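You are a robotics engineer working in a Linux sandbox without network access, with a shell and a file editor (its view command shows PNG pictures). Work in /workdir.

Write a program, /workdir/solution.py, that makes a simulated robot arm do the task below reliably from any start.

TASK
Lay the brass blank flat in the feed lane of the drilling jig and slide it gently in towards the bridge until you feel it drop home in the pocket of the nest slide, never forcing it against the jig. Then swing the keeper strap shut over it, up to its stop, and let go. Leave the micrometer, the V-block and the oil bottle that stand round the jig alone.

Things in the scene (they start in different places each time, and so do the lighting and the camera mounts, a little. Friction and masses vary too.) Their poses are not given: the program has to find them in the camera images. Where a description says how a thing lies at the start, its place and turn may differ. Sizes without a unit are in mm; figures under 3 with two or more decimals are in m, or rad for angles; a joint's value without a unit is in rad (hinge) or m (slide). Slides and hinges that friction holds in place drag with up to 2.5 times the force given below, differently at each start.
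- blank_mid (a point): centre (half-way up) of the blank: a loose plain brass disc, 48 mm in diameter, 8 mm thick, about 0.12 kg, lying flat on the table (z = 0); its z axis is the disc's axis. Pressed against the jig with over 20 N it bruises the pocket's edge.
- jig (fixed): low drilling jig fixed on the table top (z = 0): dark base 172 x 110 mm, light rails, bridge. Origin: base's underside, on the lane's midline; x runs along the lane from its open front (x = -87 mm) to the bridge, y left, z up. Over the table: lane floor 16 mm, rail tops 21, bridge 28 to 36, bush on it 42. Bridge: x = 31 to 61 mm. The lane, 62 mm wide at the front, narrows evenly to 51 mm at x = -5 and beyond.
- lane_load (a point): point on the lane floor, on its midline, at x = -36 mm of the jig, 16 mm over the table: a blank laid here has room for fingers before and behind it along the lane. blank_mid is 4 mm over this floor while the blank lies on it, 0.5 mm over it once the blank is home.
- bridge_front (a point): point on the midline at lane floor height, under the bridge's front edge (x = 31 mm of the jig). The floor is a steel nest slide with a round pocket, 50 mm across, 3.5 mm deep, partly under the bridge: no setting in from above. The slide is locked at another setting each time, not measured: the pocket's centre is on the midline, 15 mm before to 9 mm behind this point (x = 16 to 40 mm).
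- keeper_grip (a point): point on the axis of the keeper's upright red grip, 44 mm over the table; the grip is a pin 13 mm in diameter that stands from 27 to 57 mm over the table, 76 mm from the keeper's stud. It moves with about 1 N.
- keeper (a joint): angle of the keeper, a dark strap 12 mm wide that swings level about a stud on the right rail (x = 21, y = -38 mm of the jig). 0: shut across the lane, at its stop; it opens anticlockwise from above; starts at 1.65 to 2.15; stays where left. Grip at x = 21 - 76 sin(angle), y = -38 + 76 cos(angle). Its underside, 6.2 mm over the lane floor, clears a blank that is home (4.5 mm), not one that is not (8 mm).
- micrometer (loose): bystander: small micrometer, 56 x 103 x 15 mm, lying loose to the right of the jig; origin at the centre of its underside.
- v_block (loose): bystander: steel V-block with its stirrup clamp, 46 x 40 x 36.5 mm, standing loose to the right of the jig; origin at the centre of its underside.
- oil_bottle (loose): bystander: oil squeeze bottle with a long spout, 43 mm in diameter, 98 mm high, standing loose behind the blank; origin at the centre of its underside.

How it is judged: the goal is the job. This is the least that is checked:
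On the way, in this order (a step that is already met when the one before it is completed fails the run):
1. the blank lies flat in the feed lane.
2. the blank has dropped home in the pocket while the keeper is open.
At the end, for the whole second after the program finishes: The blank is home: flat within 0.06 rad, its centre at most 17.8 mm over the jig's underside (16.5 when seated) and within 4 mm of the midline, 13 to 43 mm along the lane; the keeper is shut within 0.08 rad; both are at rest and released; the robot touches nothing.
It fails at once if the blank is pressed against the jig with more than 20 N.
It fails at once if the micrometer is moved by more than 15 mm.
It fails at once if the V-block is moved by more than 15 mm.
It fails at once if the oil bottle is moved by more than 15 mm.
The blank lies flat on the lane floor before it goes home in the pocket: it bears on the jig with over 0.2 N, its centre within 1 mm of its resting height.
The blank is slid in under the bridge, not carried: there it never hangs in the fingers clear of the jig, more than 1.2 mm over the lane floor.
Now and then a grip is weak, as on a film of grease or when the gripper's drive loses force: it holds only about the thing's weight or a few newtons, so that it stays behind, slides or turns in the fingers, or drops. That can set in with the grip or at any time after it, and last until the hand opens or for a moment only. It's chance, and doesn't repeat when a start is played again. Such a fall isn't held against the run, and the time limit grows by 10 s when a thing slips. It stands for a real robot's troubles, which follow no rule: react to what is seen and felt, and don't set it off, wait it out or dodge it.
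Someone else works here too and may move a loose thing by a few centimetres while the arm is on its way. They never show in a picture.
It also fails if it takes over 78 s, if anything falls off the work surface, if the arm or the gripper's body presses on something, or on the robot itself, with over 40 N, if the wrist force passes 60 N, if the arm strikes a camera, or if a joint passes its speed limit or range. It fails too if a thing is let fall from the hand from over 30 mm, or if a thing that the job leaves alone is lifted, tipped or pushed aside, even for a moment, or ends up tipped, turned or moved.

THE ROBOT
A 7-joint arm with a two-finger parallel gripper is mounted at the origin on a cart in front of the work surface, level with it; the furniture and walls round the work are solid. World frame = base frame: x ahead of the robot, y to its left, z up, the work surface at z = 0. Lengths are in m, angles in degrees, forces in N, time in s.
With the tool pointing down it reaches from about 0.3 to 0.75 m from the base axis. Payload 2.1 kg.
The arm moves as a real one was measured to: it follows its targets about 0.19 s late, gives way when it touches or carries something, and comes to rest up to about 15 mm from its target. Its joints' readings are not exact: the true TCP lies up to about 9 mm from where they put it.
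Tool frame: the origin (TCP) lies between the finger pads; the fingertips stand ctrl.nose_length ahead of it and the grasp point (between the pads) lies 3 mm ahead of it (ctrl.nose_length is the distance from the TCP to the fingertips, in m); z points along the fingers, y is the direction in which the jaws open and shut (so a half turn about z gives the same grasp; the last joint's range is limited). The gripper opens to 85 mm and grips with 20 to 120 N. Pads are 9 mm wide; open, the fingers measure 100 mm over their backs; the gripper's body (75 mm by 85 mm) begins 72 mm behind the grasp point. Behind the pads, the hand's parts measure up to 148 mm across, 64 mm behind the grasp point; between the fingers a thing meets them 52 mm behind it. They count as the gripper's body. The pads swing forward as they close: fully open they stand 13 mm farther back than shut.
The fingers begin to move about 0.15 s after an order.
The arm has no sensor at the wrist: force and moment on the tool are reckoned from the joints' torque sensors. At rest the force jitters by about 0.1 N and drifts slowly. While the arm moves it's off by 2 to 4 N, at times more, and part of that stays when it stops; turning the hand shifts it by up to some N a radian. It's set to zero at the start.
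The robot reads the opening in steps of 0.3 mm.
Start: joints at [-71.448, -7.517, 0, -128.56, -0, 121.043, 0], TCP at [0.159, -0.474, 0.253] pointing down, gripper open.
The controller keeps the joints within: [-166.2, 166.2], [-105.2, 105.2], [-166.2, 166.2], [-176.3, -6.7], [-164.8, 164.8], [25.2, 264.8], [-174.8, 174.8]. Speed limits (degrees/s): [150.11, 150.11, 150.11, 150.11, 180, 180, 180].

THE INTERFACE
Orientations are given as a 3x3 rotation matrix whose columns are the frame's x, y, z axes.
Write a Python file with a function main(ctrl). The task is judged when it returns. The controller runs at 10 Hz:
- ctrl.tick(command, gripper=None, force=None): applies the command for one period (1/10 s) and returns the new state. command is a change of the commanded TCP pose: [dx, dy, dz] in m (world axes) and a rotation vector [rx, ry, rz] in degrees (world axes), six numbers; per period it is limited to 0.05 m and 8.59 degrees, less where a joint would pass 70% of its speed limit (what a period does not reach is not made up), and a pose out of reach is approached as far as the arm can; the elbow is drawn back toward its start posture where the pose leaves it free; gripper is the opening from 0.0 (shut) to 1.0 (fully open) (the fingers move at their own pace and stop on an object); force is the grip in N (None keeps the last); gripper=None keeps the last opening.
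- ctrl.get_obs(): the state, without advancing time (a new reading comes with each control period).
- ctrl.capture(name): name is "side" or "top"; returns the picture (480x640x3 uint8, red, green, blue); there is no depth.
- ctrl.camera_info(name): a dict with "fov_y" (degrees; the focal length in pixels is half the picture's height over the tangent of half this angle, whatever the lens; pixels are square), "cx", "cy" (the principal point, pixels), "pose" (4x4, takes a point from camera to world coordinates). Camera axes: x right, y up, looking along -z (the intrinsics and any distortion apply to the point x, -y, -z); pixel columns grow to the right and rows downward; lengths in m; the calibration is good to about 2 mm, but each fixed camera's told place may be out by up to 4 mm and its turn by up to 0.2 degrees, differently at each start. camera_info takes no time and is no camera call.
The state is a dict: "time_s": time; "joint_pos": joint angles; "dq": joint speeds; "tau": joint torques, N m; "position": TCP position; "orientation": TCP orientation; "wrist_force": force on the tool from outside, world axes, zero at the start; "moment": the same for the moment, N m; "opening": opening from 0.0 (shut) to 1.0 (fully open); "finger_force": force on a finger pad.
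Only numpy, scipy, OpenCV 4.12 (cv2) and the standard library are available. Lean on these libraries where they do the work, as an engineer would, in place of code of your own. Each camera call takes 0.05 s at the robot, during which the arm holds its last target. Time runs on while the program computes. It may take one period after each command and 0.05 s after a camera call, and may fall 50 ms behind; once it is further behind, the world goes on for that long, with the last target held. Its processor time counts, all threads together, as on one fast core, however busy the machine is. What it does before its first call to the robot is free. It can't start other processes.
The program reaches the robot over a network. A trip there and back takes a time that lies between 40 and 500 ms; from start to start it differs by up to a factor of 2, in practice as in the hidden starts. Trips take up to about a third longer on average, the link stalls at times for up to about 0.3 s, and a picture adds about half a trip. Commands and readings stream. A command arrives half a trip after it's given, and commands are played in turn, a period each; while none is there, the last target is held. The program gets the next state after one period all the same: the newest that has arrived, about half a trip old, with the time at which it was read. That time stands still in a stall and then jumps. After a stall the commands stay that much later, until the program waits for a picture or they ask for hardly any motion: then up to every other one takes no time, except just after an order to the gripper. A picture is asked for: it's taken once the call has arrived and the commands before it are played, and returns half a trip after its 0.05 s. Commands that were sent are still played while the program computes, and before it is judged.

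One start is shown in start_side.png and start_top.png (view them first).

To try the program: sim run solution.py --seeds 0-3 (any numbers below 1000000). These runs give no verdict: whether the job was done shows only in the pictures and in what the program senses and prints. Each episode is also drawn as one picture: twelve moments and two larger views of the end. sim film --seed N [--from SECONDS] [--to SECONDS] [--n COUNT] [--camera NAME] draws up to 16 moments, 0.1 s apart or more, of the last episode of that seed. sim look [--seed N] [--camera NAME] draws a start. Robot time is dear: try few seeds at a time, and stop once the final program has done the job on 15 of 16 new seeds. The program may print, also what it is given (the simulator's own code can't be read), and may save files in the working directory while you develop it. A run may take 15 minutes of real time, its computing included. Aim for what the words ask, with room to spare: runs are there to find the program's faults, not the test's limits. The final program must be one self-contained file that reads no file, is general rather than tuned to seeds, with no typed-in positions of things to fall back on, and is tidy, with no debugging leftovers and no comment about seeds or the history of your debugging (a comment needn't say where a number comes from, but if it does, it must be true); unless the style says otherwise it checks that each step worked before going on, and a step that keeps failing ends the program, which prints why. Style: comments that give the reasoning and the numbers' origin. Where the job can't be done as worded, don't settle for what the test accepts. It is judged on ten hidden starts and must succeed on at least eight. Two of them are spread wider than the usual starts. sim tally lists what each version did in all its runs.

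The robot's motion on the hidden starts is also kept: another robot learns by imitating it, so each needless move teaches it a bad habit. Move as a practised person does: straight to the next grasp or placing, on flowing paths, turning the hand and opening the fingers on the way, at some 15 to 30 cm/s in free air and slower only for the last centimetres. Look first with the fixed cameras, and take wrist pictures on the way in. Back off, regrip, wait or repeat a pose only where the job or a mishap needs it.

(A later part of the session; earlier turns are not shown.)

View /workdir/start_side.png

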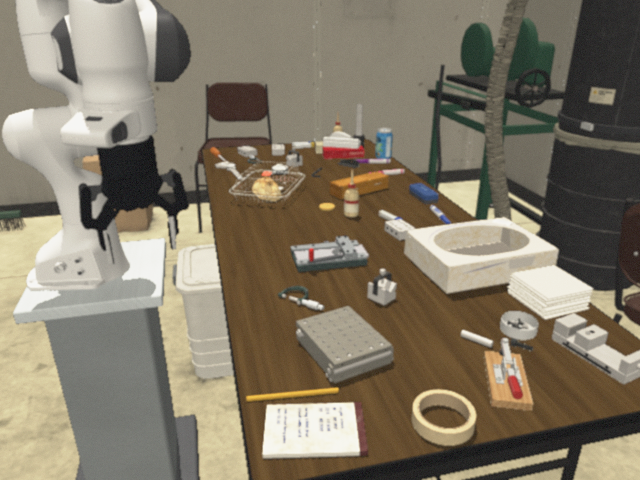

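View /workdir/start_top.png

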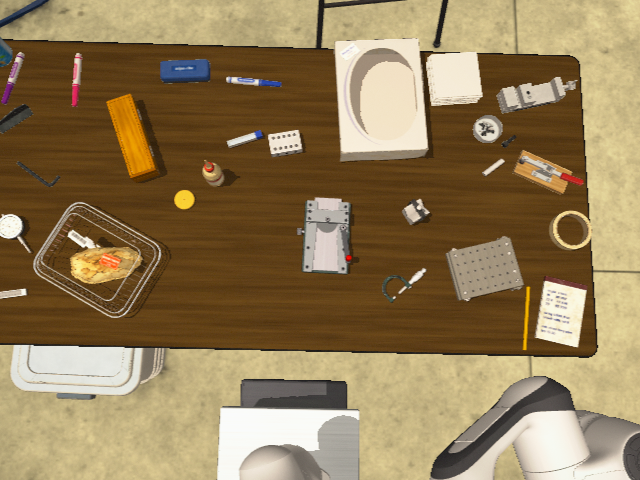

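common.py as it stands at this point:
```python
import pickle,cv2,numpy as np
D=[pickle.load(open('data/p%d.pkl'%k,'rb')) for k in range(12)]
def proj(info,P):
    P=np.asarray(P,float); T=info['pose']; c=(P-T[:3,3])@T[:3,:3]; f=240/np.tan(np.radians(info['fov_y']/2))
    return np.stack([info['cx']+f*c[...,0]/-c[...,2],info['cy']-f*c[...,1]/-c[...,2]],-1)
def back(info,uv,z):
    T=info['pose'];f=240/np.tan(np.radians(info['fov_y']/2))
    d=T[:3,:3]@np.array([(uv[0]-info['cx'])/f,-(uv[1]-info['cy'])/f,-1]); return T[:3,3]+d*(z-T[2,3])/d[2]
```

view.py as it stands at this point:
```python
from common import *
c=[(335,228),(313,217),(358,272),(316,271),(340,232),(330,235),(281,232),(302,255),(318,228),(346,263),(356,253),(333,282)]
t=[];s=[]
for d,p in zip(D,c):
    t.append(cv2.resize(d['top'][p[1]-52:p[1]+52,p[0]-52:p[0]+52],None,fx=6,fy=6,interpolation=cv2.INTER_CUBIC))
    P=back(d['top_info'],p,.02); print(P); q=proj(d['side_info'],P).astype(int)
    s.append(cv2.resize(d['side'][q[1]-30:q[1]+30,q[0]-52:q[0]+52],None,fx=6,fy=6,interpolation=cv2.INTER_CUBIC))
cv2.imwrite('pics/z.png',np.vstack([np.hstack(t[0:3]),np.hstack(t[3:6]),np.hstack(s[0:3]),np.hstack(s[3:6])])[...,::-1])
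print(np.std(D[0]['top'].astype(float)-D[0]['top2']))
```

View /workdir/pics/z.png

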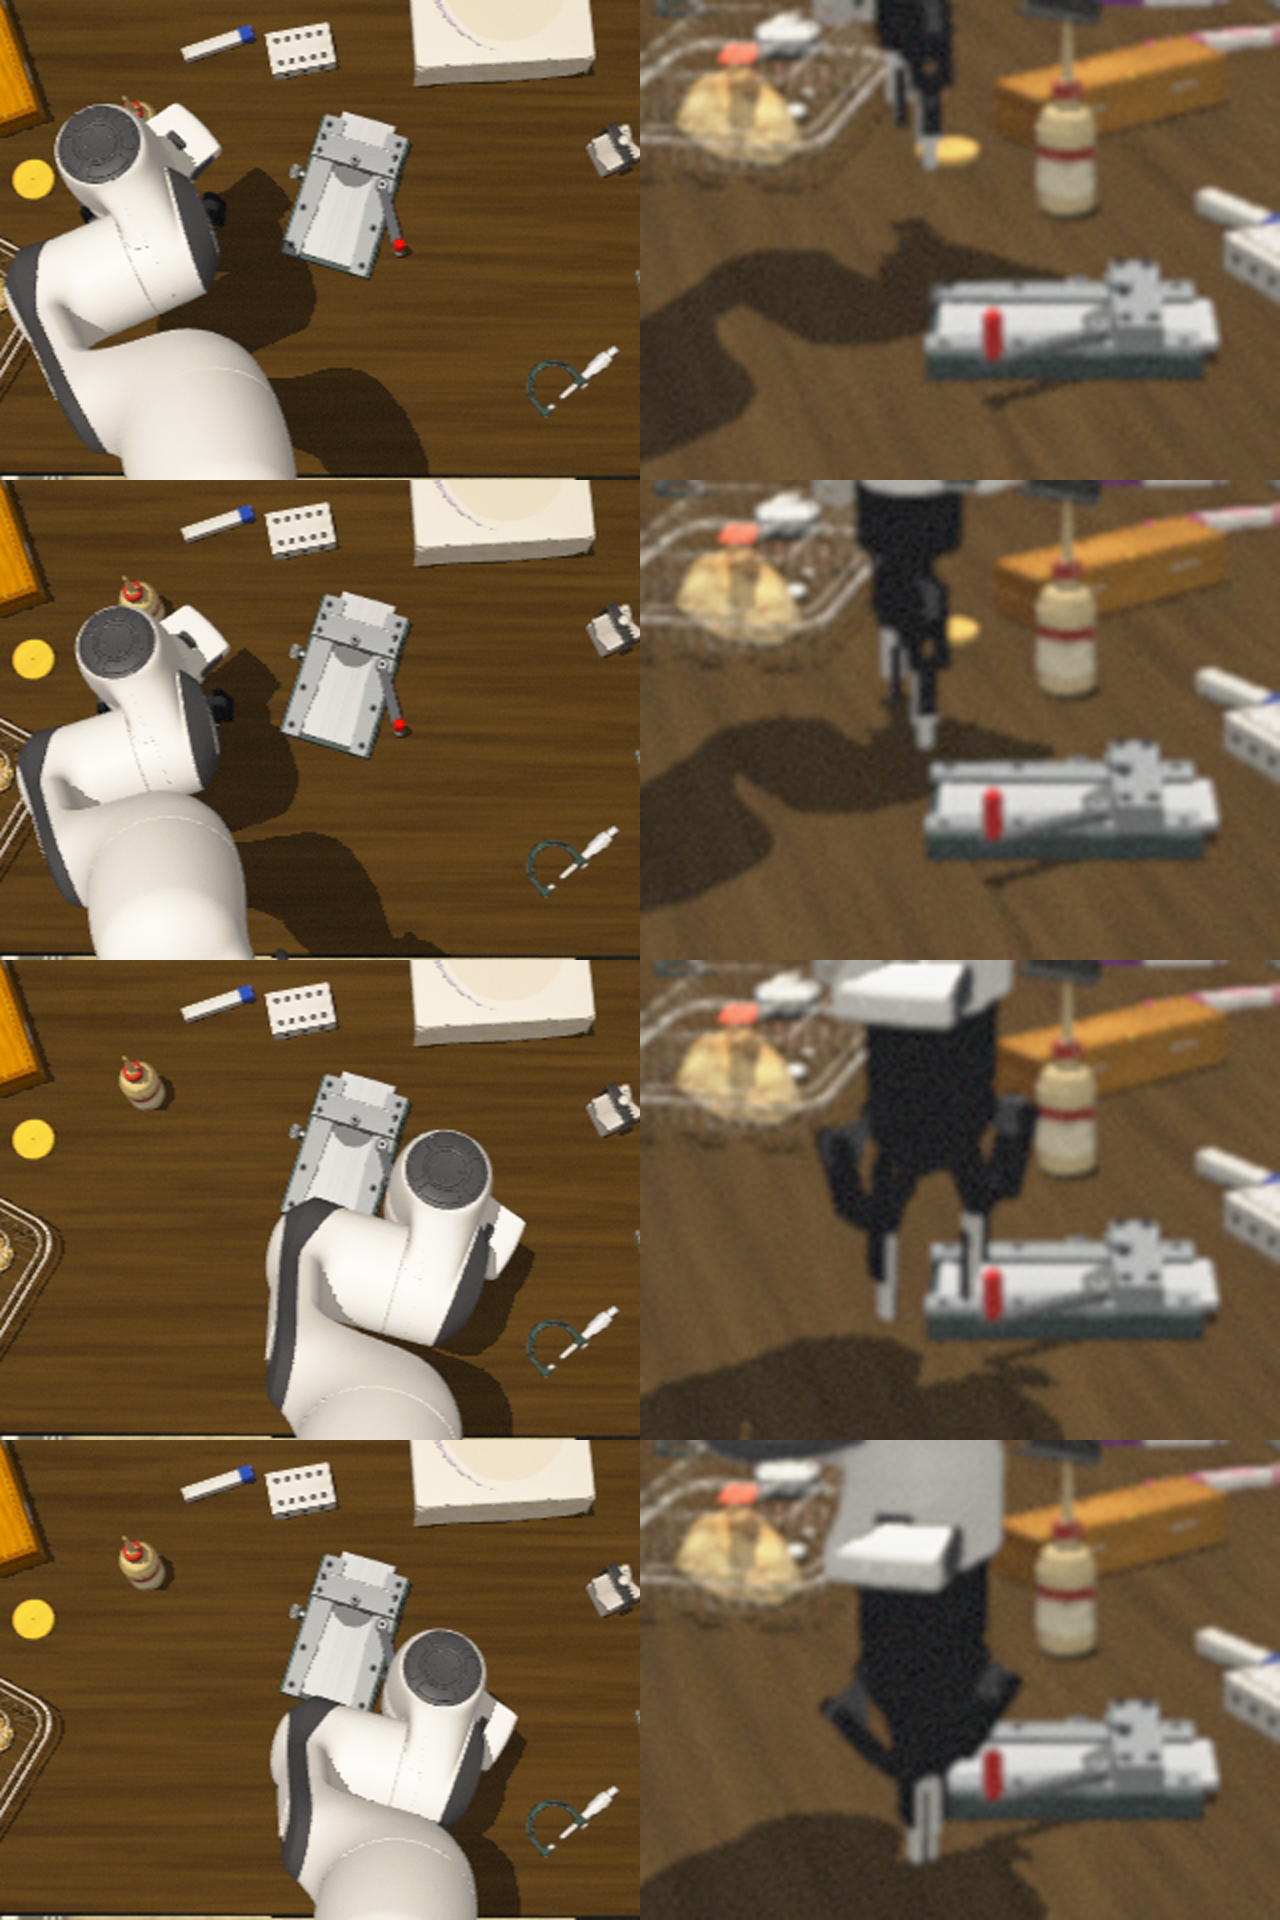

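```bash
cd /workdir; cat > kin.py <<'E'
import numpy as np
from scipy.spatial.transform import Rotation as Ro
DH=[(0,.333,0),(0,0,-90),(0,.316,90),(.0825,0,90),(-.0825,.384,-90),(0,0,90),(.088,0,90)]
def frames(q):
    T=np.eye(4);out=[]
    for (a,d,al),t in zip(DH,q):
        ca,sa=np.cos(np.radians(al)),np.sin(np.radians(al));c,s=np.cos(t),np.sin(t)
        T=T@np.array([[c,-s,0,a],[s*ca,c*ca,-sa,-d*sa],[s*sa,c*sa,ca,d*ca],[0,0,0,1]]);out.append(T)
    return out
E
cat > id.py <<'E'
from kin import *
import pickle
np.set_printoptions(precision=2,suppress=True,linewidth=200,floatmode='fixed')
log,pics,_,_=pickle.load(open('data/e1.pkl','rb'))
for i in (0,40,100,330):
    o=log[i][3];T=frames(np.radians(o['joint_pos']))[-1];print(T[:3,:3].T@(o['position']-T[:3,3])*1e3,(T[:3,:3].T@o['orientation']).ravel())
for t,p,a,o in log[::6]: print(t,o['joint_pos'],o['wrist_force'],o['moment'])
E
python3 id.py
```

```text
[ -0.00  -0.00 276.43] [ 1.00  0.00  0.00 -0.00  1.00 -0.00  0.00  0.00  1.00]
[ -0.00  -0.00 276.43] [ 1.00 -0.00 -0.00  0.00  1.00 -0.00  0.00  0.00  1.00]
[ -0.00  -0.00 276.43] [ 1.00 -0.00 -0.00  0.00  1.00 -0.00  0.00  0.00  1.00]
[ -0.00  -0.00 276.43] [ 1.00 -0.00 -0.00  0.00  1.00 -0.00  0.00  0.00  1.00]
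transit [ -71.45   -7.55   -0.00 -128.71   -0.00  121.05   -0.00] [-0.13 -0.15 -0.00] [-0.03  0.02 -0.00]
transit [ -69.97   -8.66    1.43 -131.44   -0.00  121.34    0.00] [-2.01 -1.56 -0.35] [-0.25  0.31 -0.02]
transit [ -60.41  -18.20    8.43 -145.41    2.93  125.61    0.08] [-3.52  1.11 -1.00] [0.17 0.63 0.13]
transit [ -41.62  -20.79   20.19 -153.50    8.74  132.85    6.08] [-5.59 -0.60  0.29] [-0.09  1.02  0.16]
transit [ -26.64   -4.18   30.01 -144.11    1.90  140.45   17.96] [-4.31 -0.95 -0.97] [-0.16  0.81  0.15]
transit [ -12.59   16.14   27.90 -126.09  -11.03  140.75   25.64] [-6.45 -1.45  0.26] [-0.25  1.19  0.30]
hold [  -4.50   21.28   22.08 -119.83  -11.96  139.91   25.65] [-6.89 -0.57 -0.17] [-0.08  1.26  0.32]
down [   1.22   21.27   16.29 -119.27   -9.67  139.91   24.19] [-6.47 -1.94 -0.73] [-0.32  1.18  0.27]
down [   3.74   22.15   13.64 -119.27   -9.09  140.09   23.81] [-4.25 -2.85 -0.03] [-0.45  0.78  0.16]
hold [   6.99   26.38   10.09 -119.27   -8.53  144.11   23.43] [-5.00 -1.55 -0.43] [-0.20  0.90  0.21]
touch [   9.60   26.39    7.52 -119.20   -6.59  144.35   22.12] [-5.66 -1.05 -0.18] [-0.15  1.00  0.24]
touch [  10.61   26.42    6.49 -119.20   -5.86  144.53   21.63] [-4.27 -0.60 -0.58] [-0.08  0.78  0.19]
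touch [  11.90   27.08    5.19 -119.20   -4.98  145.25   21.03] [-5.22 -1.45  0.98] [-0.16  0.92  0.22]
touch [  12.87   27.71    4.21 -119.20   -4.30  145.93   20.56] [-6.20 -2.49  0.41] [-0.37  1.09  0.26]
touch [  13.62   28.36    3.46 -119.20   -3.75  146.62   20.19] [-5.62 -3.27  0.32] [-0.51  0.97  0.21]
touch [  14.14   28.66    2.93 -119.19   -3.26  146.95   19.73] [-6.83 -3.50  4.39] [-0.43  1.36  0.28]
touch [  14.58   28.67    2.49 -119.19   -2.83  146.99   19.35] [-8.10 -3.69  7.78] [-0.37  1.72  0.35]
hold [  14.88   28.69    2.18 -119.19   -2.47  147.03   18.96] [-9.87 -4.30 11.08] [-0.40  2.18  0.42]
hold [  15.12   28.69    1.93 -119.19   -2.19  147.05   18.70] [-9.86 -4.49 11.91] [-0.42  2.24  0.42]
up [  15.32   28.69    1.74 -119.19   -1.98  147.05   18.53] [-9.91 -4.43 12.19] [-0.41  2.28  0.43]
hold [  15.54   28.65    1.55 -119.18   -1.95  147.05   18.49] [-7.55 -3.18  1.81] [-0.48  1.49  0.31]
hold [  15.71   28.65    1.39 -118.86   -1.79  147.05   18.49] [-7.26 -1.45 -0.41] [-0.22  1.30  0.32]
up [  15.81   28.55    1.29 -118.69   -1.73  147.05   18.49] [-7.03 -1.63 -1.73] [-0.31  1.26  0.30]
hold [  15.89   24.27    1.26 -118.67   -1.61  143.70   18.49] [-4.91 -2.42 -1.61] [-0.45  0.93  0.20]
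creep0 [  15.96   23.50    1.19 -118.67   -1.56  142.91   18.49] [-5.24 -0.63 -2.15] [-0.16  0.99  0.24]
creep0 [  15.98   23.50    1.08 -118.67   -1.54  142.90   18.49] [-5.34 -0.23 -2.62] [-0.12  1.03  0.24]
creep0 [  15.98   23.50    0.95 -118.06   -1.50  142.38   18.40] [-5.57 -2.78 -1.80] [-0.50  1.06  0.22]
hold [  15.98   23.77    0.83 -117.23   -1.45  141.87   18.24] [-6.72 -1.81 -1.49] [-0.35  1.26  0.29]
creep0 [  15.98   23.85    0.83 -117.16   -1.45  141.86   18.24] [-6.21 -2.02 -1.26] [-0.38  1.15  0.26]
creep0 [  16.10   23.85    0.83 -117.27   -1.44  141.85   18.24] [-5.25 -1.75 -1.05] [-0.30  0.99  0.22]
hold [  16.25   23.85    0.83 -117.80   -1.41  141.85   18.24] [-4.17 -1.30  0.63] [-0.18  0.77  0.16]
creep1 [  16.30   23.85    0.83 -117.92   -1.40  141.85   18.24] [-4.46 -1.40  0.69] [-0.16  0.80  0.17]
creep1 [  16.77   23.85    0.82 -117.92   -1.32  141.85   18.24] [-5.19 -2.47 -0.19] [-0.39  0.95  0.21]
creep1 [  17.27   23.85    0.83 -117.91   -1.24  141.85   18.24] [-4.79 -2.06 -1.14] [-0.36  0.90  0.20]
creep1 [  17.57   23.85    0.83 -117.91   -1.21  141.85   18.40] [-5.19 -1.95 -0.56] [-0.32  0.96  0.22]
creep1 [  17.57   23.85    0.67 -117.92   -1.18  141.85   18.40] [-4.74 -0.76 -1.02] [-0.14  0.88  0.21]
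creep1 [  17.57   23.85    0.26 -117.92   -1.17  141.85   18.40] [-5.99 -1.02 -0.80] [-0.17  1.10  0.26]
hold [  17.52   23.85   -0.06 -117.92   -1.17  141.85   18.40] [-6.07 -1.45 -1.79] [-0.27  1.12  0.26]
creep2 [  17.52   23.84   -0.06 -117.91   -1.17  141.85   18.40] [-5.68 -1.46 -1.57] [-0.27  1.06  0.23]
creep2 [  17.51   23.35   -0.06 -117.92   -1.17  141.85   18.40] [-5.95 -1.75 -2.94] [-0.39  1.13  0.24]
hold [  17.52   22.71   -0.06 -117.91   -1.17  141.32   18.40] [-5.77 -2.09 -0.05] [-0.31  1.06  0.23]
creep2 [  17.51   22.38   -0.06 -117.92   -1.17  141.00   18.40] [-5.67 -2.40 -0.17] [-0.37  1.04  0.23]
creep2 [  17.52   22.38   -0.06 -118.21   -1.17  141.00   18.40] [-5.44 -3.26 -0.56] [-0.54  1.00  0.20]
creep2 [  17.52   22.38   -0.06 -118.53   -1.17  141.00   18.40] [-4.57 -1.14  0.07] [-0.15  0.85  0.19]
tojig [  17.51   22.48   -0.06 -118.77   -1.17  141.00   18.40] [-5.76 -1.44 -0.27] [-0.20  1.04  0.23]
tojig [  17.00   22.48   -1.00 -119.41   -0.42  141.00   19.26] [-5.91 -0.42 -0.40] [0.01 1.06 0.26]
tojig [  14.18   18.90   -6.04 -125.68    1.92  143.26   30.99] [-3.67  0.46 -1.49] [0.10 0.67 0.14]
tojig [   7.95   14.20  -12.66 -132.56    3.82  145.12   48.13] [-1.38  1.47 -0.92] [0.30 0.23 0.08]
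hold [   2.49   13.11  -14.56 -133.93    4.27  145.30   57.86] [ 0.31  1.16 -0.12] [ 0.26 -0.11  0.06]
hold [  -0.78   12.98  -11.26 -133.94    4.27  145.37   58.83] [ 0.29 -0.51  0.02] [-0.10 -0.11 -0.02]
touch [  -3.41   12.89   -8.69 -133.94    3.84  145.40   59.24] [-0.38 -0.54  0.51] [-0.09  0.02 -0.02]
touch [  -4.53   12.89   -7.56 -134.45    3.61  146.10   59.40] [0.18 0.60 0.46] [ 0.10 -0.09  0.02]
touch [  -5.93   13.16   -6.16 -135.05    3.30  147.17   59.60] [-0.59  0.34  0.47] [0.05 0.04 0.02]
touch [  -7.05   14.38   -5.04 -135.06    3.05  148.42   59.78] [-0.19  1.22  2.63] [ 0.23 -0.11  0.06]
touch [  -7.92   15.55   -4.17 -135.06    2.82  149.61   59.95] [-0.82 -0.11 -0.21] [-0.03  0.10 -0.01]
touch [  -8.62   16.75   -3.48 -135.06    2.61  150.83   60.10] [-2.02 -0.61  0.74] [-0.09  0.27 -0.02]
touch [  -9.17   17.97   -2.93 -135.06    2.41  152.06   60.24] [-0.62  1.06  0.06] [0.20 0.08 0.05]
touch [  -9.59   18.12   -2.53 -135.06    2.23  152.24   60.37] [-3.22  1.29  7.62] [0.32 0.84 0.04]
hold [  -9.92   18.12   -2.22 -135.08    2.04  152.29   60.50] [-4.62  1.13 12.46] [0.34 1.28 0.02]
up [ -10.17   18.12   -1.99 -135.08    1.86  152.30   60.64] [-4.58  1.17 13.24] [0.36 1.31 0.02]
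up [ -10.29   18.07   -1.86 -135.08    1.66  152.30   60.80] [-0.57  0.73  0.28] [0.13 0.04 0.03]
hold [ -10.45   17.22   -1.72 -135.08    1.52  152.30   60.88] [-0.64  1.37 -0.20] [0.24 0.12 0.07]
```

```bash
cd /workdir; cat >> kin.py <<'E'
def fk(q):
    F=frames(q);T=F[-1];p=T[:3,3]+T[:3,2]*.27643
    J=np.array([np.r_[np.cross(f[:3,2],p-f[:3,3]),f[:3,2]] for f in F]).T
    return p,T[:3,:3],J
Q0=np.radians([-71.448,-7.517,0,-128.56,0,121.043,0])
def Rz(a): return (Ro.from_euler('z',a)*Ro.from_euler('x',np.pi)).as_matrix()
def ik(q,p,R,g=0):
    for i in range(4):
        pp,RR,J=fk(q);Ji=np.linalg.pinv(J)
        q=q+Ji@np.r_[p-pp,Ro.from_matrix(R@RR.T).as_rotvec()]
        if i==0 and g is not None:q=q+(np.eye(7)-Ji@J)@((Q0-q)*g)
    return q
E
cat > id.py <<'E'
from kin import *
import pickle
np.set_printoptions(precision=2,suppress=True,linewidth=200,floatmode='fixed')
log,pics,_,_=pickle.load(open('data/e1.pkl','rb'))
Kq=np.diag([40,30,50,25,35,25,10.]);Kx=np.diag([400,400,400,15,15,15.]);Dq=np.diag([4,6,5,5,3,2,1.]);Dx=np.diag([37,37,37,2,2,2.])
for i,(t,p,a,o) in enumerate(log):
    if i<2 or i%3 or i<40: continue
    q=np.radians(o['joint_pos']);dq=np.radians(o['dq']);pp,RR,J=fk(q)
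    e=np.r_[(log[i-1][1]*.7+.3*log[i-2][1])-pp,Ro.from_matrix(Rz(log[i-1][2])@RR.T).as_rotvec()]
    eq=np.linalg.pinv(J)@e
    print(t[:6],(Kq+J.T@Kx@J)@eq-(Dq+J.T@Dx@J)@dq,o['dq'])
E
python3 id.py
```

```text
down [ 0.26 -1.23  1.03  1.25  0.50 -0.48 -0.26] [ 0.08  0.03 -0.21  0.08  0.10 -0.01 -0.13]
down [ 0.37  1.24  1.51 -0.03  0.21 -0.13 -0.18] [ 5.39  0.04 -5.82 -0.03  1.85  0.03 -1.33]
down [ 0.28  2.15  1.31  0.06  0.07  1.39 -0.15] [ 6.70  6.99 -6.96 -0.02  0.12  4.66  0.02]
down [ 0.25 -0.24  1.45  1.49  0.06  1.44 -0.17] [ 5.32  8.61 -6.06  0.03  0.63  8.34 -0.53]
hold [ 0.22 -1.17  1.55  2.29  0.12  1.39 -0.19] [ 3.87  0.70 -3.96  0.06  2.65  1.18 -1.74]
hold [ 0.14 -1.14  1.36  2.24  0.13  1.34 -0.18] [ 3.35 -0.03 -3.27  0.04  2.55  0.30 -1.75]
touch [ 0.32 -1.24  1.06  2.18  0.29  1.32 -0.21] [ 0.07 -0.03 -0.08  0.04  0.00 -0.08 -0.05]
touch [ 0.33 -0.48  1.33  1.79  0.17  1.32 -0.19] [ 2.26 -0.02 -2.39 -0.02  1.69  0.33 -1.18]
touch [ 0.26  0.10  1.23  1.48  0.16  1.31 -0.19] [ 2.47  0.50 -2.44 -0.06  1.66  0.80 -1.10]
touch [ 0.25 -0.12  1.18  1.59  0.17  1.32 -0.19] [ 2.12  1.24 -2.14  0.05  1.47  1.30 -1.01]
touch [ 0.27 -0.15  1.15  1.68  0.17  1.35 -0.19] [ 1.85  1.04 -1.87  0.02  1.25  1.15 -0.91]
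touch [ 0.28 -0.14  1.11  1.72  0.16  1.35 -0.19] [ 1.57  1.08 -1.56  0.01  1.15  1.17 -0.79]
touch [ 0.28 -0.15  1.10  1.79  0.16  1.37 -0.19] [ 1.47  1.08 -1.49 -0.03  1.04  1.15 -0.73]
touch [ 0.28 -0.17  1.06  1.86  0.15  1.39 -0.19] [ 1.27  1.12 -1.27  0.05  0.91  1.12 -0.62]
touch [ 0.29 -0.12  1.01  1.91  0.16  1.40 -0.19] [ 0.95  0.97 -0.95  0.01  0.69  1.04 -0.47]
touch [ 0.27  0.21  0.96  1.80  0.14  1.36 -0.15] [ 0.85  0.25 -0.86 -0.06  0.95  0.73 -1.29]
touch [ 0.33  1.13  0.89  1.39  0.14  1.43 -0.13] [ 0.84  0.04 -0.81  0.02  0.65  0.06 -0.61]
touch [ 0.36  2.03  0.85  0.98  0.13  1.46 -0.11] [ 0.71 -0.01 -0.72  0.01  0.65  0.07 -0.61]
touch [ 0.38  2.92  0.79  0.56  0.13  1.48 -0.08] [ 0.59  0.00 -0.61  0.03  0.63  0.12 -0.69]
touch [ 0.41  3.79  0.71  0.18  0.12  1.52 -0.05] [ 0.51 -0.02 -0.51  0.01  0.61  0.00 -0.66]
hold [ 0.42  4.67  0.64 -0.23  0.12  1.54 -0.02] [ 0.43  0.00 -0.44 -0.00  0.51  0.12 -0.62]
hold [ 0.44  4.73  0.63 -0.25  0.12  1.55 -0.01] [ 0.41  0.00 -0.43 -0.01  0.45  0.02 -0.39]
hold [ 0.47  4.72  0.65 -0.26  0.12  1.55 -0.01] [ 0.34  0.05 -0.38  0.05  0.35 -0.02 -0.30]
up [ 0.47  4.57  0.60 -0.19  0.14  1.54 -0.01] [ 0.05  0.03 -0.03  0.01  0.02  0.00 -0.00]
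up [ 0.48  2.38  0.71  0.81  0.16  1.45 -0.01] [ 0.16  0.03 -0.25 -0.03  0.22 -0.01 -0.27]
up [ 0.38 -0.70  0.80  2.14  0.26  1.27 -0.01] [ 0.46 -0.05 -0.41  0.02 -0.06 -0.05  0.03]
hold [ 0.33 -2.41  0.86  2.76  0.31  1.09 -0.03] [ 0.35  0.14 -0.35  0.46  0.31  0.16  0.08]
hold [ 0.32 -1.61  0.83  1.73  0.28  0.66 -0.05] [ 0.29  0.03 -0.23  0.22  0.24  0.02  0.03]
hold [ 0.32 -1.63  0.83  1.78  0.28  0.67 -0.06] [ 0.20  0.01 -0.18  0.02  0.17  0.02  0.04]
up [ 0.33 -1.93  0.86  1.92  0.28  0.67 -0.07] [ 0.20  0.01 -0.19 -0.01  0.13  0.06  0.04]
up [ 0.32 -4.37  0.95  2.17  0.33 -0.23 -0.10] [ 0.10 -2.09 -0.14  0.57  0.13  0.02  0.02]
up [ 0.38 -3.43  1.10  1.15  0.42 -1.15 -0.13] [ 0.15 -8.86 -0.09 -0.03  0.17 -8.06  0.02]
hold [ 0.38 -1.18  1.06 -0.10  0.48 -1.19 -0.15] [ 0.16 -6.34 -0.08 -0.03  0.17 -6.11 -0.01]
hold [ 0.37 -1.25  1.02 -0.14  0.48 -1.06 -0.15] [ 0.13 -0.05 -0.15 -0.02  0.05 -0.66  0.02]
creep0 [ 0.40 -1.23  1.05 -0.20  0.48 -1.10 -0.16] [ 0.08  0.01 -0.12  0.05  0.08  0.01 -0.00]
creep0 [ 0.32 -1.35  1.00  0.63  0.48 -0.90 -0.19] [-0.04  0.01 -0.23 -0.00 -0.00  0.01 -0.03]
creep0 [ 0.27 -1.41  0.99  1.46  0.46 -0.71 -0.23] [-0.00 -0.04 -0.21  0.10  0.04 -0.09  0.00]
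creep0 [ 0.26 -0.83  1.02  1.42  0.47 -0.68 -0.26] [ 0.04 -0.02 -0.27  1.20  0.07 -1.02 -0.16]
creep0 [ 0.22 -0.27  0.98  1.48  0.48 -0.61 -0.26] [ 0.03 -0.02 -0.22  1.18  0.06 -1.06 -0.28]
hold [ 0.20  0.19  0.97  1.49  0.49 -0.56 -0.26] [ 0.03  0.41 -0.26  1.51  0.09 -0.97 -0.25]
hold [ 0.28  0.07  1.03  1.21  0.50 -0.63 -0.26] [ 0.02  0.71 -0.03  0.70  0.00 -0.10 -0.03]
creep0 [ 0.34  0.07  1.08  1.07  0.51 -0.67 -0.25] [ 0.01 -0.01  0.02 -0.01 -0.01  0.01  0.01]
creep0 [ 0.57  0.21  1.30  0.16  0.54 -0.88 -0.23] [ 0.01 -0.03  0.03  0.01 -0.00 -0.01 -0.04]
creep0 [ 0.66  0.27  1.39 -0.70  0.56 -1.06 -0.21] [ 0.25  0.02 -0.00  0.04 -0.03 -0.01  0.04]
creep0 [ 0.64 -0.17  1.35 -0.83  0.58 -0.96 -0.17] [ 0.23 -0.03 -0.03 -0.86 -0.02 -0.02  0.03]
creep0 [ 0.61 -0.83  1.29 -0.74  0.58 -0.77 -0.13] [ 0.27 -0.01  0.05 -0.88  0.04 -0.02 -0.02]
hold [ 0.59 -1.52  1.26 -0.44  0.58 -0.52 -0.11] [ 0.23  0.05 -0.03 -0.84  0.04  0.03  0.08]
hold [ 0.52 -1.61  1.17 -0.37  0.58 -0.48 -0.11] [-0.01  0.03 -0.01  0.06  0.03 -0.02 -0.03]
creep1 [ 0.88 -1.64  1.52 -0.18  0.63 -0.43 -0.07] [ 0.22 -0.01  0.01 -0.03 -0.00 -0.03  0.02]
creep1 [ 0.86 -1.64  1.46  0.06  0.65 -0.38  0.04] [ 0.98 -0.01 -0.03  0.03  0.17 -0.00  0.01]
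creep1 [ 0.89 -1.68  1.38  0.35  0.70 -0.32  0.15] [ 0.80 -0.03  0.04  0.04  0.12 -0.03 -0.00]
creep1 [ 0.91 -1.74  1.33  0.66  0.74 -0.25  0.25] [ 0.88  0.01 -0.00 -0.02  0.14  0.05 -0.01]
creep1 [ 0.95 -1.76  1.28  0.93  0.78 -0.19  0.35] [ 0.87  0.02  0.03  0.02  0.17  0.02 -0.02]
hold [ 0.62 -1.78  0.91  1.06  0.76 -0.16  0.35] [ 0.68 -0.00  0.04  0.03 -0.00 -0.01  0.52]
creep1 [ 0.66 -1.77  0.91  1.05  0.75 -0.16  0.34] [-0.01 -0.02  0.04  0.03  0.06  0.02  0.03]
creep1 [-0.07 -1.77  0.22  0.83  0.64 -0.21  0.29] [ 0.04 -0.00 -0.09 -0.02  0.13  0.00 -0.03]
creep1 [-0.20 -1.75  0.28  0.55  0.65 -0.27  0.17] [-0.01  0.01 -0.80 -0.03  0.03 -0.02 -0.01]
creep1 [-0.38 -1.69  0.24  0.23  0.65 -0.35  0.06] [ 0.02  0.03 -0.66  0.04  0.02 -0.00 -0.02]
creep1 [-0.54 -1.68  0.22 -0.03  0.65 -0.40 -0.05] [-0.05  0.02 -0.66  0.00  0.03 -0.03 -0.00]
hold [-0.74 -1.61  0.16 -0.34  0.66 -0.48 -0.15] [ 0.03 -0.03 -0.65  0.00 -0.01  0.04  0.06]
hold [-0.39 -1.64  0.50 -0.33  0.69 -0.46 -0.18] [-0.20 -0.00 -0.05 -0.02  0.01 -0.01 -0.03]
creep2 [-0.43 -1.80  0.46 -0.27  0.70 -0.50 -0.18] [-0.08 -0.06  0.05  0.03 -0.02  0.02 -0.02]
creep2 [-0.47 -2.64  0.43  0.17  0.69 -0.56 -0.18] [ 0.02 -0.12 -0.00  0.01 -0.01  0.06  0.02]
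creep2 [-0.45 -2.43  0.45 -0.15  0.70 -0.92 -0.18] [-0.00 -1.07 -0.03  0.06 -0.03 -0.01 -0.03]
creep2 [-0.43 -2.29  0.47 -0.43  0.72 -1.28 -0.19] [-0.02 -0.90 -0.06 -0.06 -0.05 -0.00 -0.04]
creep2 [-0.43 -2.33  0.46 -0.41  0.71 -1.31 -0.19] [ 0.01 -1.11 -0.05 -0.02  0.02 -1.06  0.06]
hold [-0.45 -2.09  0.42 -0.50  0.72 -1.30 -0.19] [ 0.02 -1.16  0.04  0.01 -0.01 -1.20  0.06]
hold [-0.47 -1.50  0.39 -0.82  0.73 -1.28 -0.19] [ 0.09 -0.47  0.08 -0.03 -0.01 -0.47  0.01]
creep2 [-0.42 -1.11  0.44 -1.01  0.73 -1.23 -0.19] [-0.01 -0.02  0.02 -0.11 -0.00  0.01 -0.01]
creep2 [-0.40 -0.80  0.46 -0.73  0.72 -0.88 -0.19] [-0.02 -0.01 -0.02 -0.69 -0.00  0.01  0.03]
creep2 [-0.44 -0.28  0.41 -0.75  0.72 -0.64 -0.18] [ 0.02 -0.01  0.05 -0.62  0.03  0.06 -0.02]
creep2 [-0.42  0.15  0.44 -0.67  0.71 -0.36 -0.19] [ 0.02 -0.01  0.01 -0.18  0.00  0.06  0.02]
creep2 [-0.41  0.53  0.44 -0.49  0.71 -0.04 -0.18] [ 0.02  0.04  0.00 -0.61 -0.01  0.01 -0.01]
hold [-0.41  0.37  0.43 -0.01  0.70  0.25 -0.18] [-0.04  0.10  0.08 -0.55  0.03  0.05 -0.05]
tojig [-0.41  0.01  0.44  0.24  0.70  0.37 -0.18] [ 0.00  0.15  0.01 -0.04 -0.01  0.02  0.02]
tojig [-4.72  0.19 -4.82 -1.99  1.45 -0.23  1.50] [-0.15 -0.02  0.02 -0.03  0.19 -0.04 -0.02]
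tojig [-11.11  -1.54 -13.12  -5.10   2.86  -0.54   4.55] [-2.81 -0.02 -2.10 -1.82  0.95 -0.00  1.17]
tojig [-17.66  -1.57 -20.92  -7.99   3.39  -1.40   6.08] [ -4.38  -6.80  -9.51 -12.23   4.44   4.63  21.55]
tojig [-17.56  -0.74 -21.45  -7.08   3.68  -1.11   6.39] [ -8.89 -10.56 -12.13 -15.71   4.37   4.57  28.40]
tojig [-15.53  -0.63 -19.13  -4.37   3.31  -0.31   5.60] [-10.66  -8.15 -11.62 -11.88   3.22   3.18  30.16]
tojig [-10.47  -1.04 -13.16  -1.56   2.63   0.47   3.86] [-11.68  -4.45  -8.47  -6.13   2.05   1.30  26.04]
hold [-6.55 -1.41 -8.47 -0.42  2.03  0.76  2.44] [-11.15  -2.76  -5.76  -3.51   1.28   0.51  21.72]
hold [ 1.08 -2.24  1.06  0.58  1.08  0.93  0.24] [-2.39 -0.21 -0.01 -0.23  0.00  0.03  3.79]
hold [ 0.36 -2.22 -0.26  0.58  0.70  0.97  0.21] [-3.91 -0.08  4.60  0.00  0.00  0.16  1.34]
hold [ 0.15 -2.19 -0.47  0.56  0.04  0.98  0.21] [-2.01 -0.03  2.19 -0.02  0.02  0.03  0.38]
hold [ 0.23 -2.20 -0.74  0.56 -0.23  0.98  0.20] [-3.55 -0.08  3.34  0.01  0.02  0.02  0.20]
touch [ 0.00 -2.15 -0.49  0.51 -0.33  0.96  0.22] [-0.06 -0.03  0.09  0.01 -0.01  0.03  0.03]
touch [ 0.05 -1.33 -0.74  0.34 -0.25  1.03  0.19] [-2.46  0.04  2.50 -1.12 -0.49  1.52  0.40]
touch [ 0.07 -0.69 -0.71  0.50 -0.23  1.14  0.19] [-2.74  0.03  2.65 -1.34 -0.51  1.75  0.28]
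touch [-0.01  0.07 -0.71  0.50 -0.23  1.20  0.19] [-2.36  0.06  2.38 -1.21 -0.55  1.68  0.36]
touch [-0.03  0.16 -0.68  0.50 -0.22  1.24  0.19] [-2.07  1.72  2.13 -0.26 -0.37  2.05  0.33]
touch [-0.02  0.02 -0.64  0.56 -0.19  1.24  0.19] [-1.82  2.04  1.89 -0.03 -0.40  2.06  0.31]
touch [-0.01  0.04 -0.59  0.54 -0.17  1.23  0.18] [-1.66  2.01  1.67  0.02 -0.42  2.05  0.28]
touch [-0.01  0.05 -0.56  0.56 -0.15  1.23  0.18] [-1.46  1.99  1.47  0.02 -0.39  2.05  0.26]
touch [-0.00  0.06 -0.52  0.60 -0.13  1.26  0.17] [-1.29  2.02  1.26  0.03 -0.40  1.97  0.27]
touch [-0.02  0.02 -0.52  0.68 -0.11  1.26  0.17] [-1.13  2.02  1.19  0.01 -0.35  1.95  0.28]
touch [ 0.01  0.03 -0.48  0.74 -0.09  1.28  0.17] [-1.08  2.03  1.08 -0.01 -0.33  2.03  0.29]
touch [ 0.01 -0.01 -0.43  0.84 -0.07  1.28  0.16] [-0.90  2.02  0.88 -0.01 -0.32  2.05  0.24]
touch [ 0.01 -0.03 -0.42  0.96 -0.05  1.31  0.16] [-0.83  2.02  0.85 -0.02 -0.27  2.04  0.16]
touch [-0.02  1.42 -0.38  0.30 -0.03  1.37  0.16] [-0.71  0.16  0.68  0.03 -0.30  0.09  0.17]
touch [-0.02  2.67 -0.32 -0.25 -0.01  1.48  0.15] [-0.66  0.02  0.56 -0.01 -0.32  0.01  0.22]
hold [-0.04  3.63 -0.31 -0.68 -0.01  1.52  0.14] [-0.57  0.02  0.53 -0.04 -0.24  0.15  0.20]
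hold [-0.05  3.61 -0.31 -0.65 -0.01  1.54  0.15] [-0.42  0.01  0.41 -0.04 -0.28  0.05  0.19]
hold [-0.06  3.66 -0.32 -0.71 -0.01  1.52  0.15] [-0.37 -0.07  0.38  0.01 -0.27  0.00  0.27]
up [-0.06  2.96 -0.32 -0.38 -0.04  1.47  0.15] [-0.14 -0.03  0.19  0.02 -0.17 -0.01  0.19]
up [-0.02 -0.13 -0.41  1.01 -0.09  1.21  0.17] [-0.22 -0.05  0.21 -0.01 -0.32 -0.02  0.24]
up [-0.01 -3.22 -0.50  2.32 -0.14  0.82  0.18] [-0.24 -0.50  0.20  0.03 -0.35 -0.03  0.21]
hold [-0.00 -1.80 -0.48  0.83 -0.17 -0.16  0.19] [-0.25 -2.41  0.20 -0.03 -0.26  0.04  0.13]
hold [ 0.01 -1.83 -0.45  0.75 -0.18 -0.17  0.19] [-0.24  0.03  0.15  0.01 -0.10 -0.05  0.11]
```

```bash
cd /workdir; cat > view.py <<'E'
from common import *
log,pics,ti,si=pickle.load(open('data/e1.pkl','rb'))
out=[]
for n,plane in (('start','y'),('jig','y'),('jigshut','y'),('touch','x')):
    _,im,o=pics[n]
    Z,Y=np.meshgrid(np.arange(-.13,.04,.0002),np.arange(-.09,.09,.0004*1) if plane=='y' else np.arange(-.045,.045,.0002),indexing='ij')
    if plane=='y': Z,Y=np.meshgrid(np.arange(-.13,.04,.0002),np.arange(-.09,.09,.0002),indexing='ij')
    L=np.stack([0*Y,Y,Z],-1) if plane=='y' else np.stack([Y,0*Y+.046,Z],-1)
    u=proj(si,L@o['orientation'].T+o['position']).astype(np.float32)
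    r=cv2.remap(im,u[...,0],u[...,1],cv2.INTER_CUBIC);r=(255*(r/255.)**.6).astype(np.uint8)
    r[::50,::5]=(255,0,0);r[::5,::50]=(255,0,0);r[650,:]=(0,255,0);r[:,r.shape[1]//2]=(0,255,0)
    if r.shape[1]<900:r=np.hstack([r,np.zeros((r.shape[0],900-r.shape[1],3),np.uint8)])
    out.append(r[:850,:900]);print(o['opening'])
cv2.imwrite('pics/z.png',np.vstack([np.hstack(out[:2]),np.hstack(out[2:])])[...,::-1])
E
python3 view.py
```

View /workdir/pics/z.png

```text
0.9983723653395784
0.560351288056206
0.0
0.9983723653395784
```

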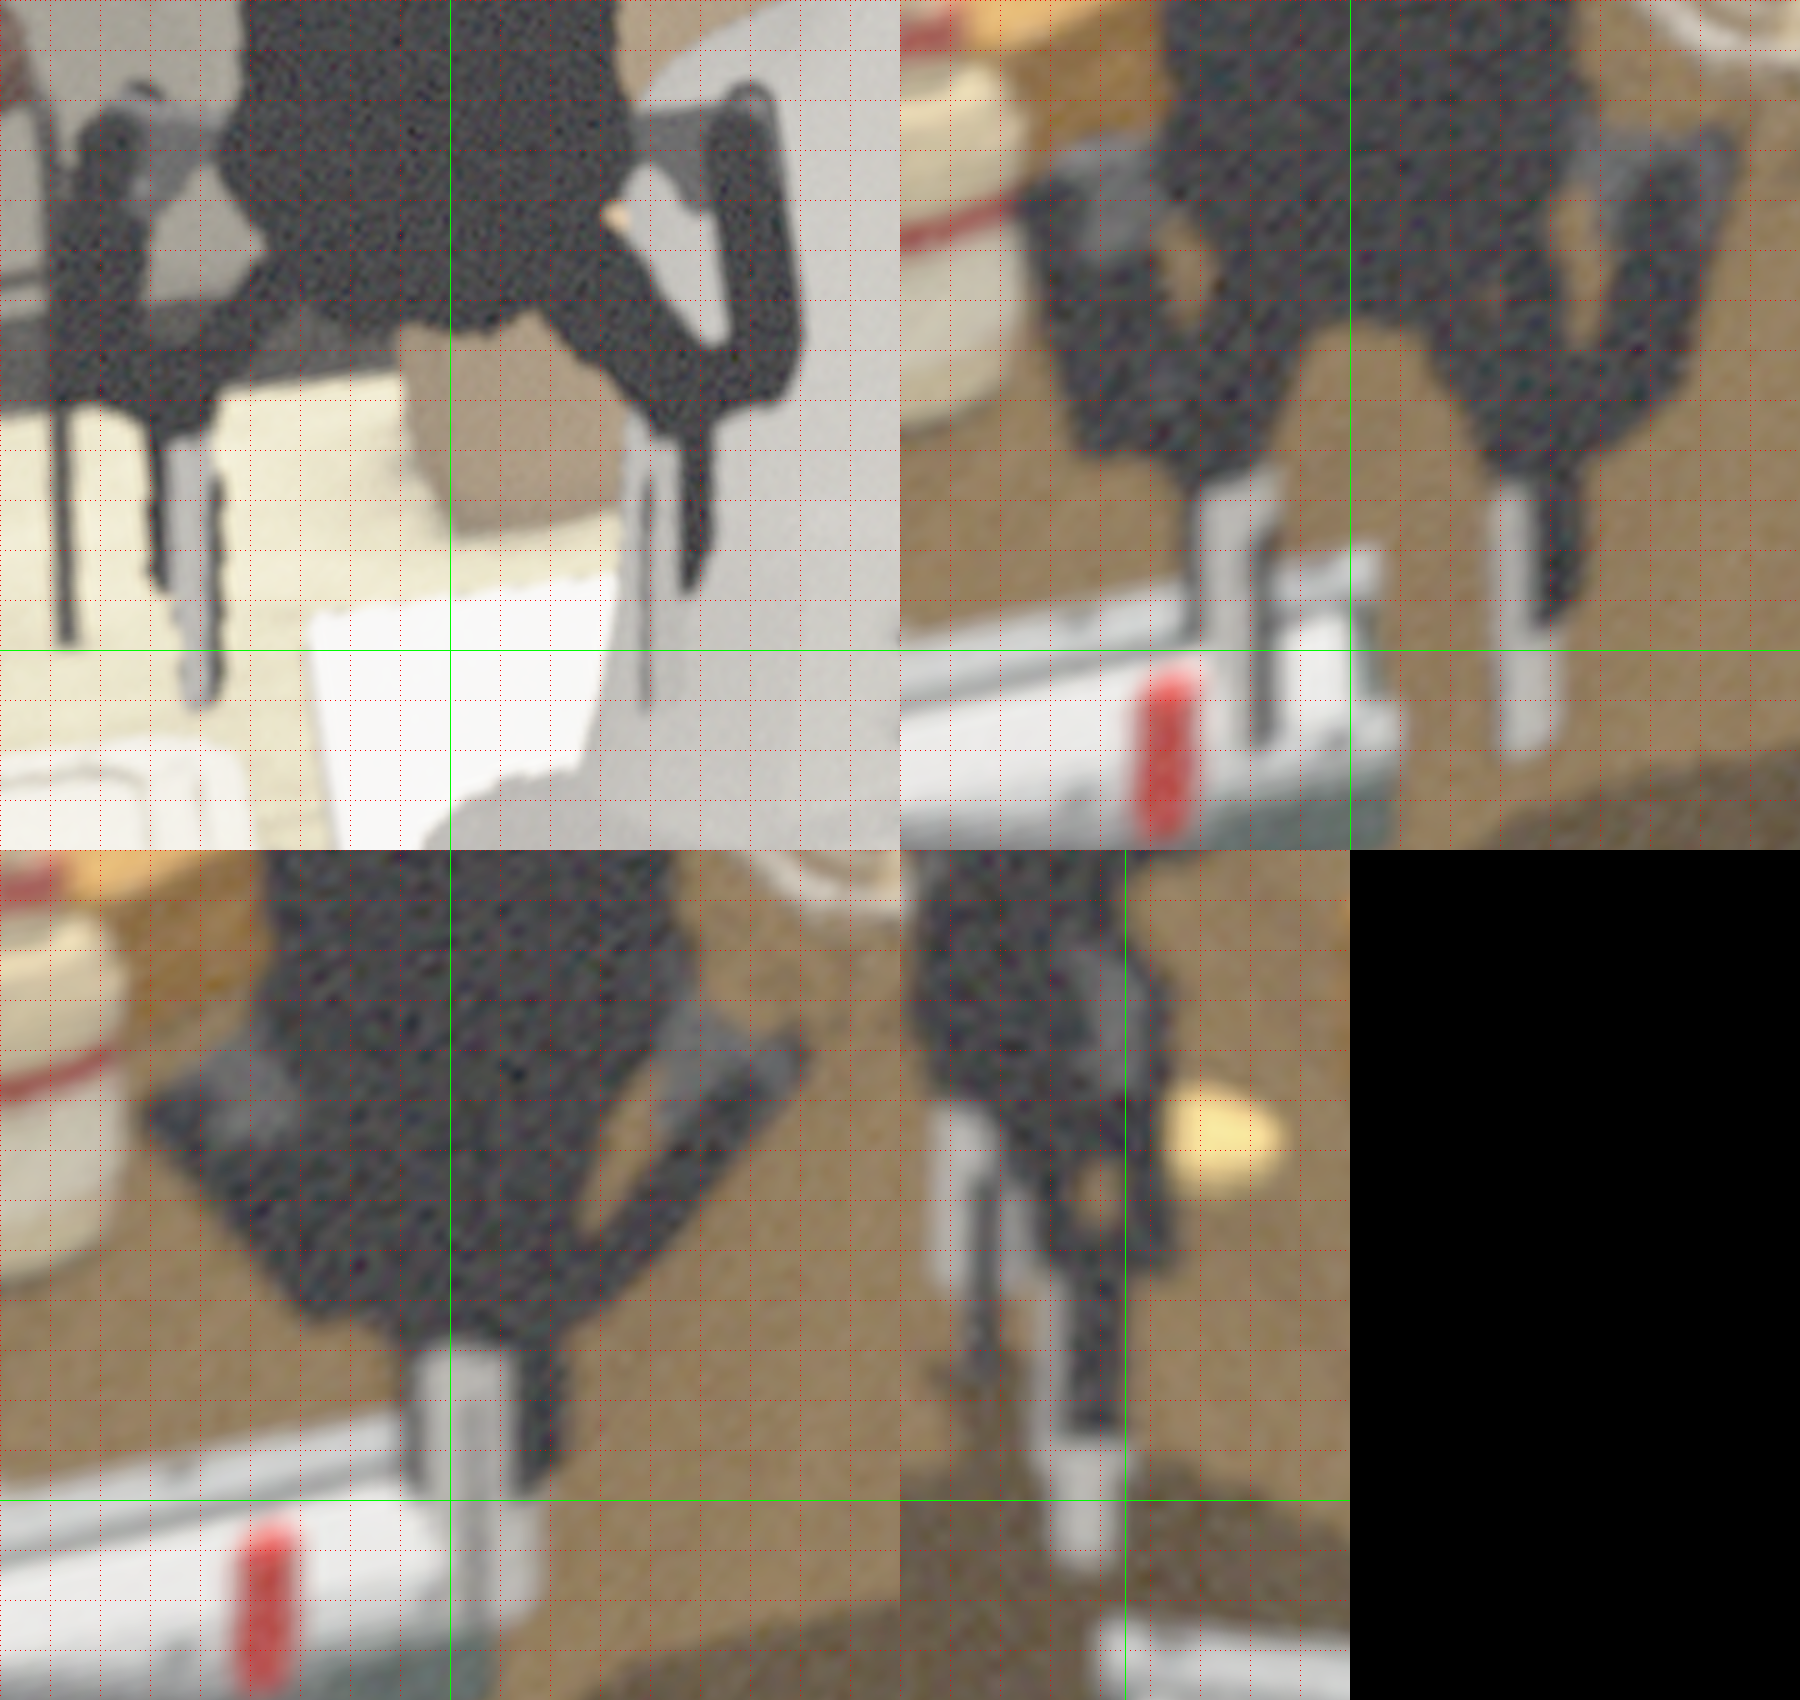

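```bash
cd /workdir; cat > armsim.py <<'E'
from kin import *
Kq=np.diag([40,30,50,25,35,25,10.]);Kx=np.diag([400,400,400,15,15,15.]);Dq=np.diag([4,6,5,5,3,2,1.]);Dx=np.diag([37,37,37,2,2,2.])
M=np.array([1.2,1.6,1.2,.8,.15,.15,.1])
class Sim:
    nose_length=.022
    def __init__(s,fr=(.5,1.1,.5,1.1,.4,1.25,.25),bias=(0,1.1,0,-.4,0,0,0),trip=.16,g=.055,dl=.04):
        s.q=Q0.copy();s.dq=np.zeros(7);s.qc=Q0.copy();s.p,s.R,_=fk(Q0);s.t=0;s.fr=np.array(fr);s.b=np.array(bias);s.trip=trip;s.g=g;s.dl=dl
        s.cmds=[(-9,Q0.copy())];s.hist=[(0,Q0.copy())];s.floor=-9;s.F=0
    def adv(s,T):
        for k in range(int(round(T/.02))):
            p,R,J=fk(s.q);K=Kq+J.T@Kx@J;D=Dq+J.T@Dx@J
            for i in range(8):
                c=[x for x in s.cmds[-8:] if x[0]<=s.t] or s.cmds[-9:-8]
                tau=K@(c[-1][1]-s.q)-D@s.dq+s.b
                v=s.dq+tau/M*.0025;s.dq=np.sign(v)*np.maximum(abs(v)-s.fr/M*.0025,0);s.q=s.q+s.dq*.0025;s.t+=.0025
            s.hist.append((s.t,s.q.copy()))
    def get_obs(s):
        t,q=([h for h in s.hist[-20:] if h[0]<=s.t-s.trip/2] or s.hist[:1])[-1];p,R,_=fk(q)
        return dict(time_s=t,position=p,orientation=R,joint_pos=np.degrees(q),wrist_force=np.zeros(3),moment=np.zeros(3),opening=1.)
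    def tick(s,c,gripper=None,force=None):
        c=np.array(c);s.p=s.p+c[:3];s.R=Ro.from_rotvec(c[3:],degrees=True).as_matrix()@s.R
        s.qc=ik(s.qc,s.p,s.R,s.g);s.cmds.append((s.t+s.trip/2+s.dl,s.qc));s.adv(.1);return s.get_obs()
    def pause(s):s.adv(round((s.trip+.05)/.02)*.02)
if __name__=='__main__':
    import pickle
    from scipy.optimize import least_squares
    np.set_printoptions(precision=2,suppress=True,linewidth=200)
    log=pickle.load(open('data/e1.pkl','rb'))[0]
    def run(x,n=95):
        s=Sim(x[:7],(0,x[7],0,x[8],0,x[9],0),g=x[10]);r=[];P=np.array([.159,-.474,.253]);A=np.radians(-71.448);tp=log[0][3]['time_s']
        for t,p,a,o in log[:n]:
            if o['time_s']-tp>.4:s.adv(.42)
            tp=o['time_s'];m=s.tick(np.r_[p-P,0,0,np.degrees(a-A)]);P,A=p,a
            r.append(np.r_[(m['position']-o['position'])*1e3,(m['joint_pos']-o['joint_pos'])])
        return np.array(r)
    r=run([.5,1.1,.5,1.1,.4,1.25,.25,1.1,-.4,0,.055],270);print(r[::6])
E
time python3 armsim.py
```

```text
[[  0.33  -0.87   0.84   0.     0.04   0.     0.15   0.    -0.01   0.  ]
 [  5.5   -1.13  -1.04   0.21   0.82   0.23   0.8    0.31  -0.3   -0.02]
 [  7.52   5.27  -1.37  -0.39   1.12   1.05   1.16   1.45  -1.28  -0.18]
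 [  4.73   7.04   1.51  -2.6   -0.27   3.36   0.52   2.87  -0.63  -1.22]
 [  0.82   5.53   2.31  -9.22  -1.24  10.66  -0.41  -0.34   0.63   1.17]
 [  6.26   2.92  -5.71 -11.36   3.93  11.51   0.96  -8.1    0.16   5.48]
 [  2.35   2.09  -2.7  -12.51   3.51  12.98   0.93  -8.65  -1.2    5.54]
 [  0.33   2.68  -2.58 -16.34   3.51  16.82   0.62  -9.92  -1.2    6.49]
 [ -0.34   2.59  -3.18 -17.2    3.48  17.63   0.61 -10.69  -1.33   6.86]
 [  1.19   2.48   2.18 -17.14   2.82  17.34   0.93 -12.83  -2.2    7.72]
 [  1.01   1.9    2.03 -18.96   2.84  19.17   0.94 -14.77  -2.35   9.02]
 [  0.86   1.82   0.58 -19.43   2.94  19.62   0.94 -15.5   -2.22   9.52]
 [  1.     1.76   0.88 -19.93   2.82  20.01   0.94 -16.38  -2.23  10.12]
 [  1.     1.72   0.77 -20.26   2.76  20.23   0.94 -17.06  -2.21  10.59]
 [  1.06   1.69   0.82 -20.42   2.68  20.26   0.94 -17.61  -2.19  10.96]
 [  0.98   1.73  -2.31 -20.37   3.    20.11   1.02 -18.1   -1.88  11.41]
 [  0.92   1.78  -8.09 -20.27   3.67  19.9    1.18 -18.53  -1.32  11.8 ]
 [  0.85   1.8  -13.81 -20.04   4.34  19.57   1.34 -18.89  -0.76  12.19]
 [  1.06   1.94 -15.94 -19.97   4.6   19.49   1.48 -19.17  -0.6   12.45]
 [  2.13   2.07 -15.41 -20.06   4.6   19.6    1.59 -19.38  -0.59  12.62]
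 [  8.7    5.57  -4.56 -20.29   3.67  20.06   1.82 -18.64  -0.59  12.66]
 [  6.98   5.09  -4.17 -20.67   3.48  20.44   1.51 -18.71  -0.59  12.66]
 [  6.33   5.25  -1.85 -21.06   3.17  20.89   1.34 -18.56  -0.77  12.63]
 [  1.86   3.96  -0.21 -23.44   3.04  23.88   1.31 -16.09  -2.    10.93]
 [  1.63   3.92  -1.76 -24.07   3.23  24.56   1.19 -15.97  -1.7   10.81]
 [  1.86   4.04  -1.25 -24.46   3.23  24.92   1.19 -16.    -1.7   10.81]
 [  0.63   4.09  -3.17 -24.54   3.23  25.06   0.79 -16.05  -1.18  10.86]
 [  0.14   4.26  -2.6  -24.55   2.96  25.18   0.37 -16.21  -0.73  10.99]
 [ -0.51   3.94  -2.42 -24.55   2.88  25.18   0.3  -16.22  -0.83  10.99]
 [ -0.76   3.77  -1.85 -24.67   2.87  25.31   0.41 -16.22  -1.13  10.99]
 [ -0.02   4.25  -0.64 -25.07   2.87  25.65   0.48 -16.25  -1.16  10.99]
 [  0.55   4.37   0.08 -25.3    2.87  25.85   0.52 -16.26  -1.16  11.  ]
 [  1.05   3.93   0.89 -25.77   2.87  26.25   0.52 -16.34  -1.16  11.  ]
 [  1.33   3.68   1.41 -26.06   2.88  26.5    0.52 -16.42  -1.16  11.2 ]
 [  1.49   3.17   1.44 -26.11   2.87  26.5    0.52 -16.45  -1.16  11.31]
 [  1.33   3.71   1.41 -26.19   2.87  26.63   0.52 -16.48  -1.16  11.31]
 [  1.56   3.01   1.37 -26.7    2.87  27.04   0.52 -16.49  -1.16  11.31]
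 [  0.83   2.64   0.75 -27.08   2.88  27.35   0.43 -16.49  -1.16  11.19]
 [  0.86   2.49   0.77 -27.09   2.87  27.35   0.43 -16.49  -1.16  11.15]
 [ -0.27   1.21   0.48 -27.13   2.81  27.44   0.43 -16.49  -1.49  11.07]
 [ -0.61   0.9    0.59 -27.56   2.82  27.99   0.43 -16.42  -1.61  10.98]
 [ -0.51   0.95  -1.33 -27.66   3.05  28.1    0.44 -16.4   -1.39  10.95]
 [  0.15   1.5   -0.69 -27.67   3.05  28.1    0.52 -16.39  -1.39  10.95]
 [  0.69   1.87  -0.5  -27.67   3.09  28.08   0.61 -16.39  -1.39  10.95]
 [  2.28   1.9   -0.37 -27.66   3.25  28.     0.84 -16.49  -1.39  10.95]]

real	0m1.355s
user	0m1.819s
sys	0m0.064s
```

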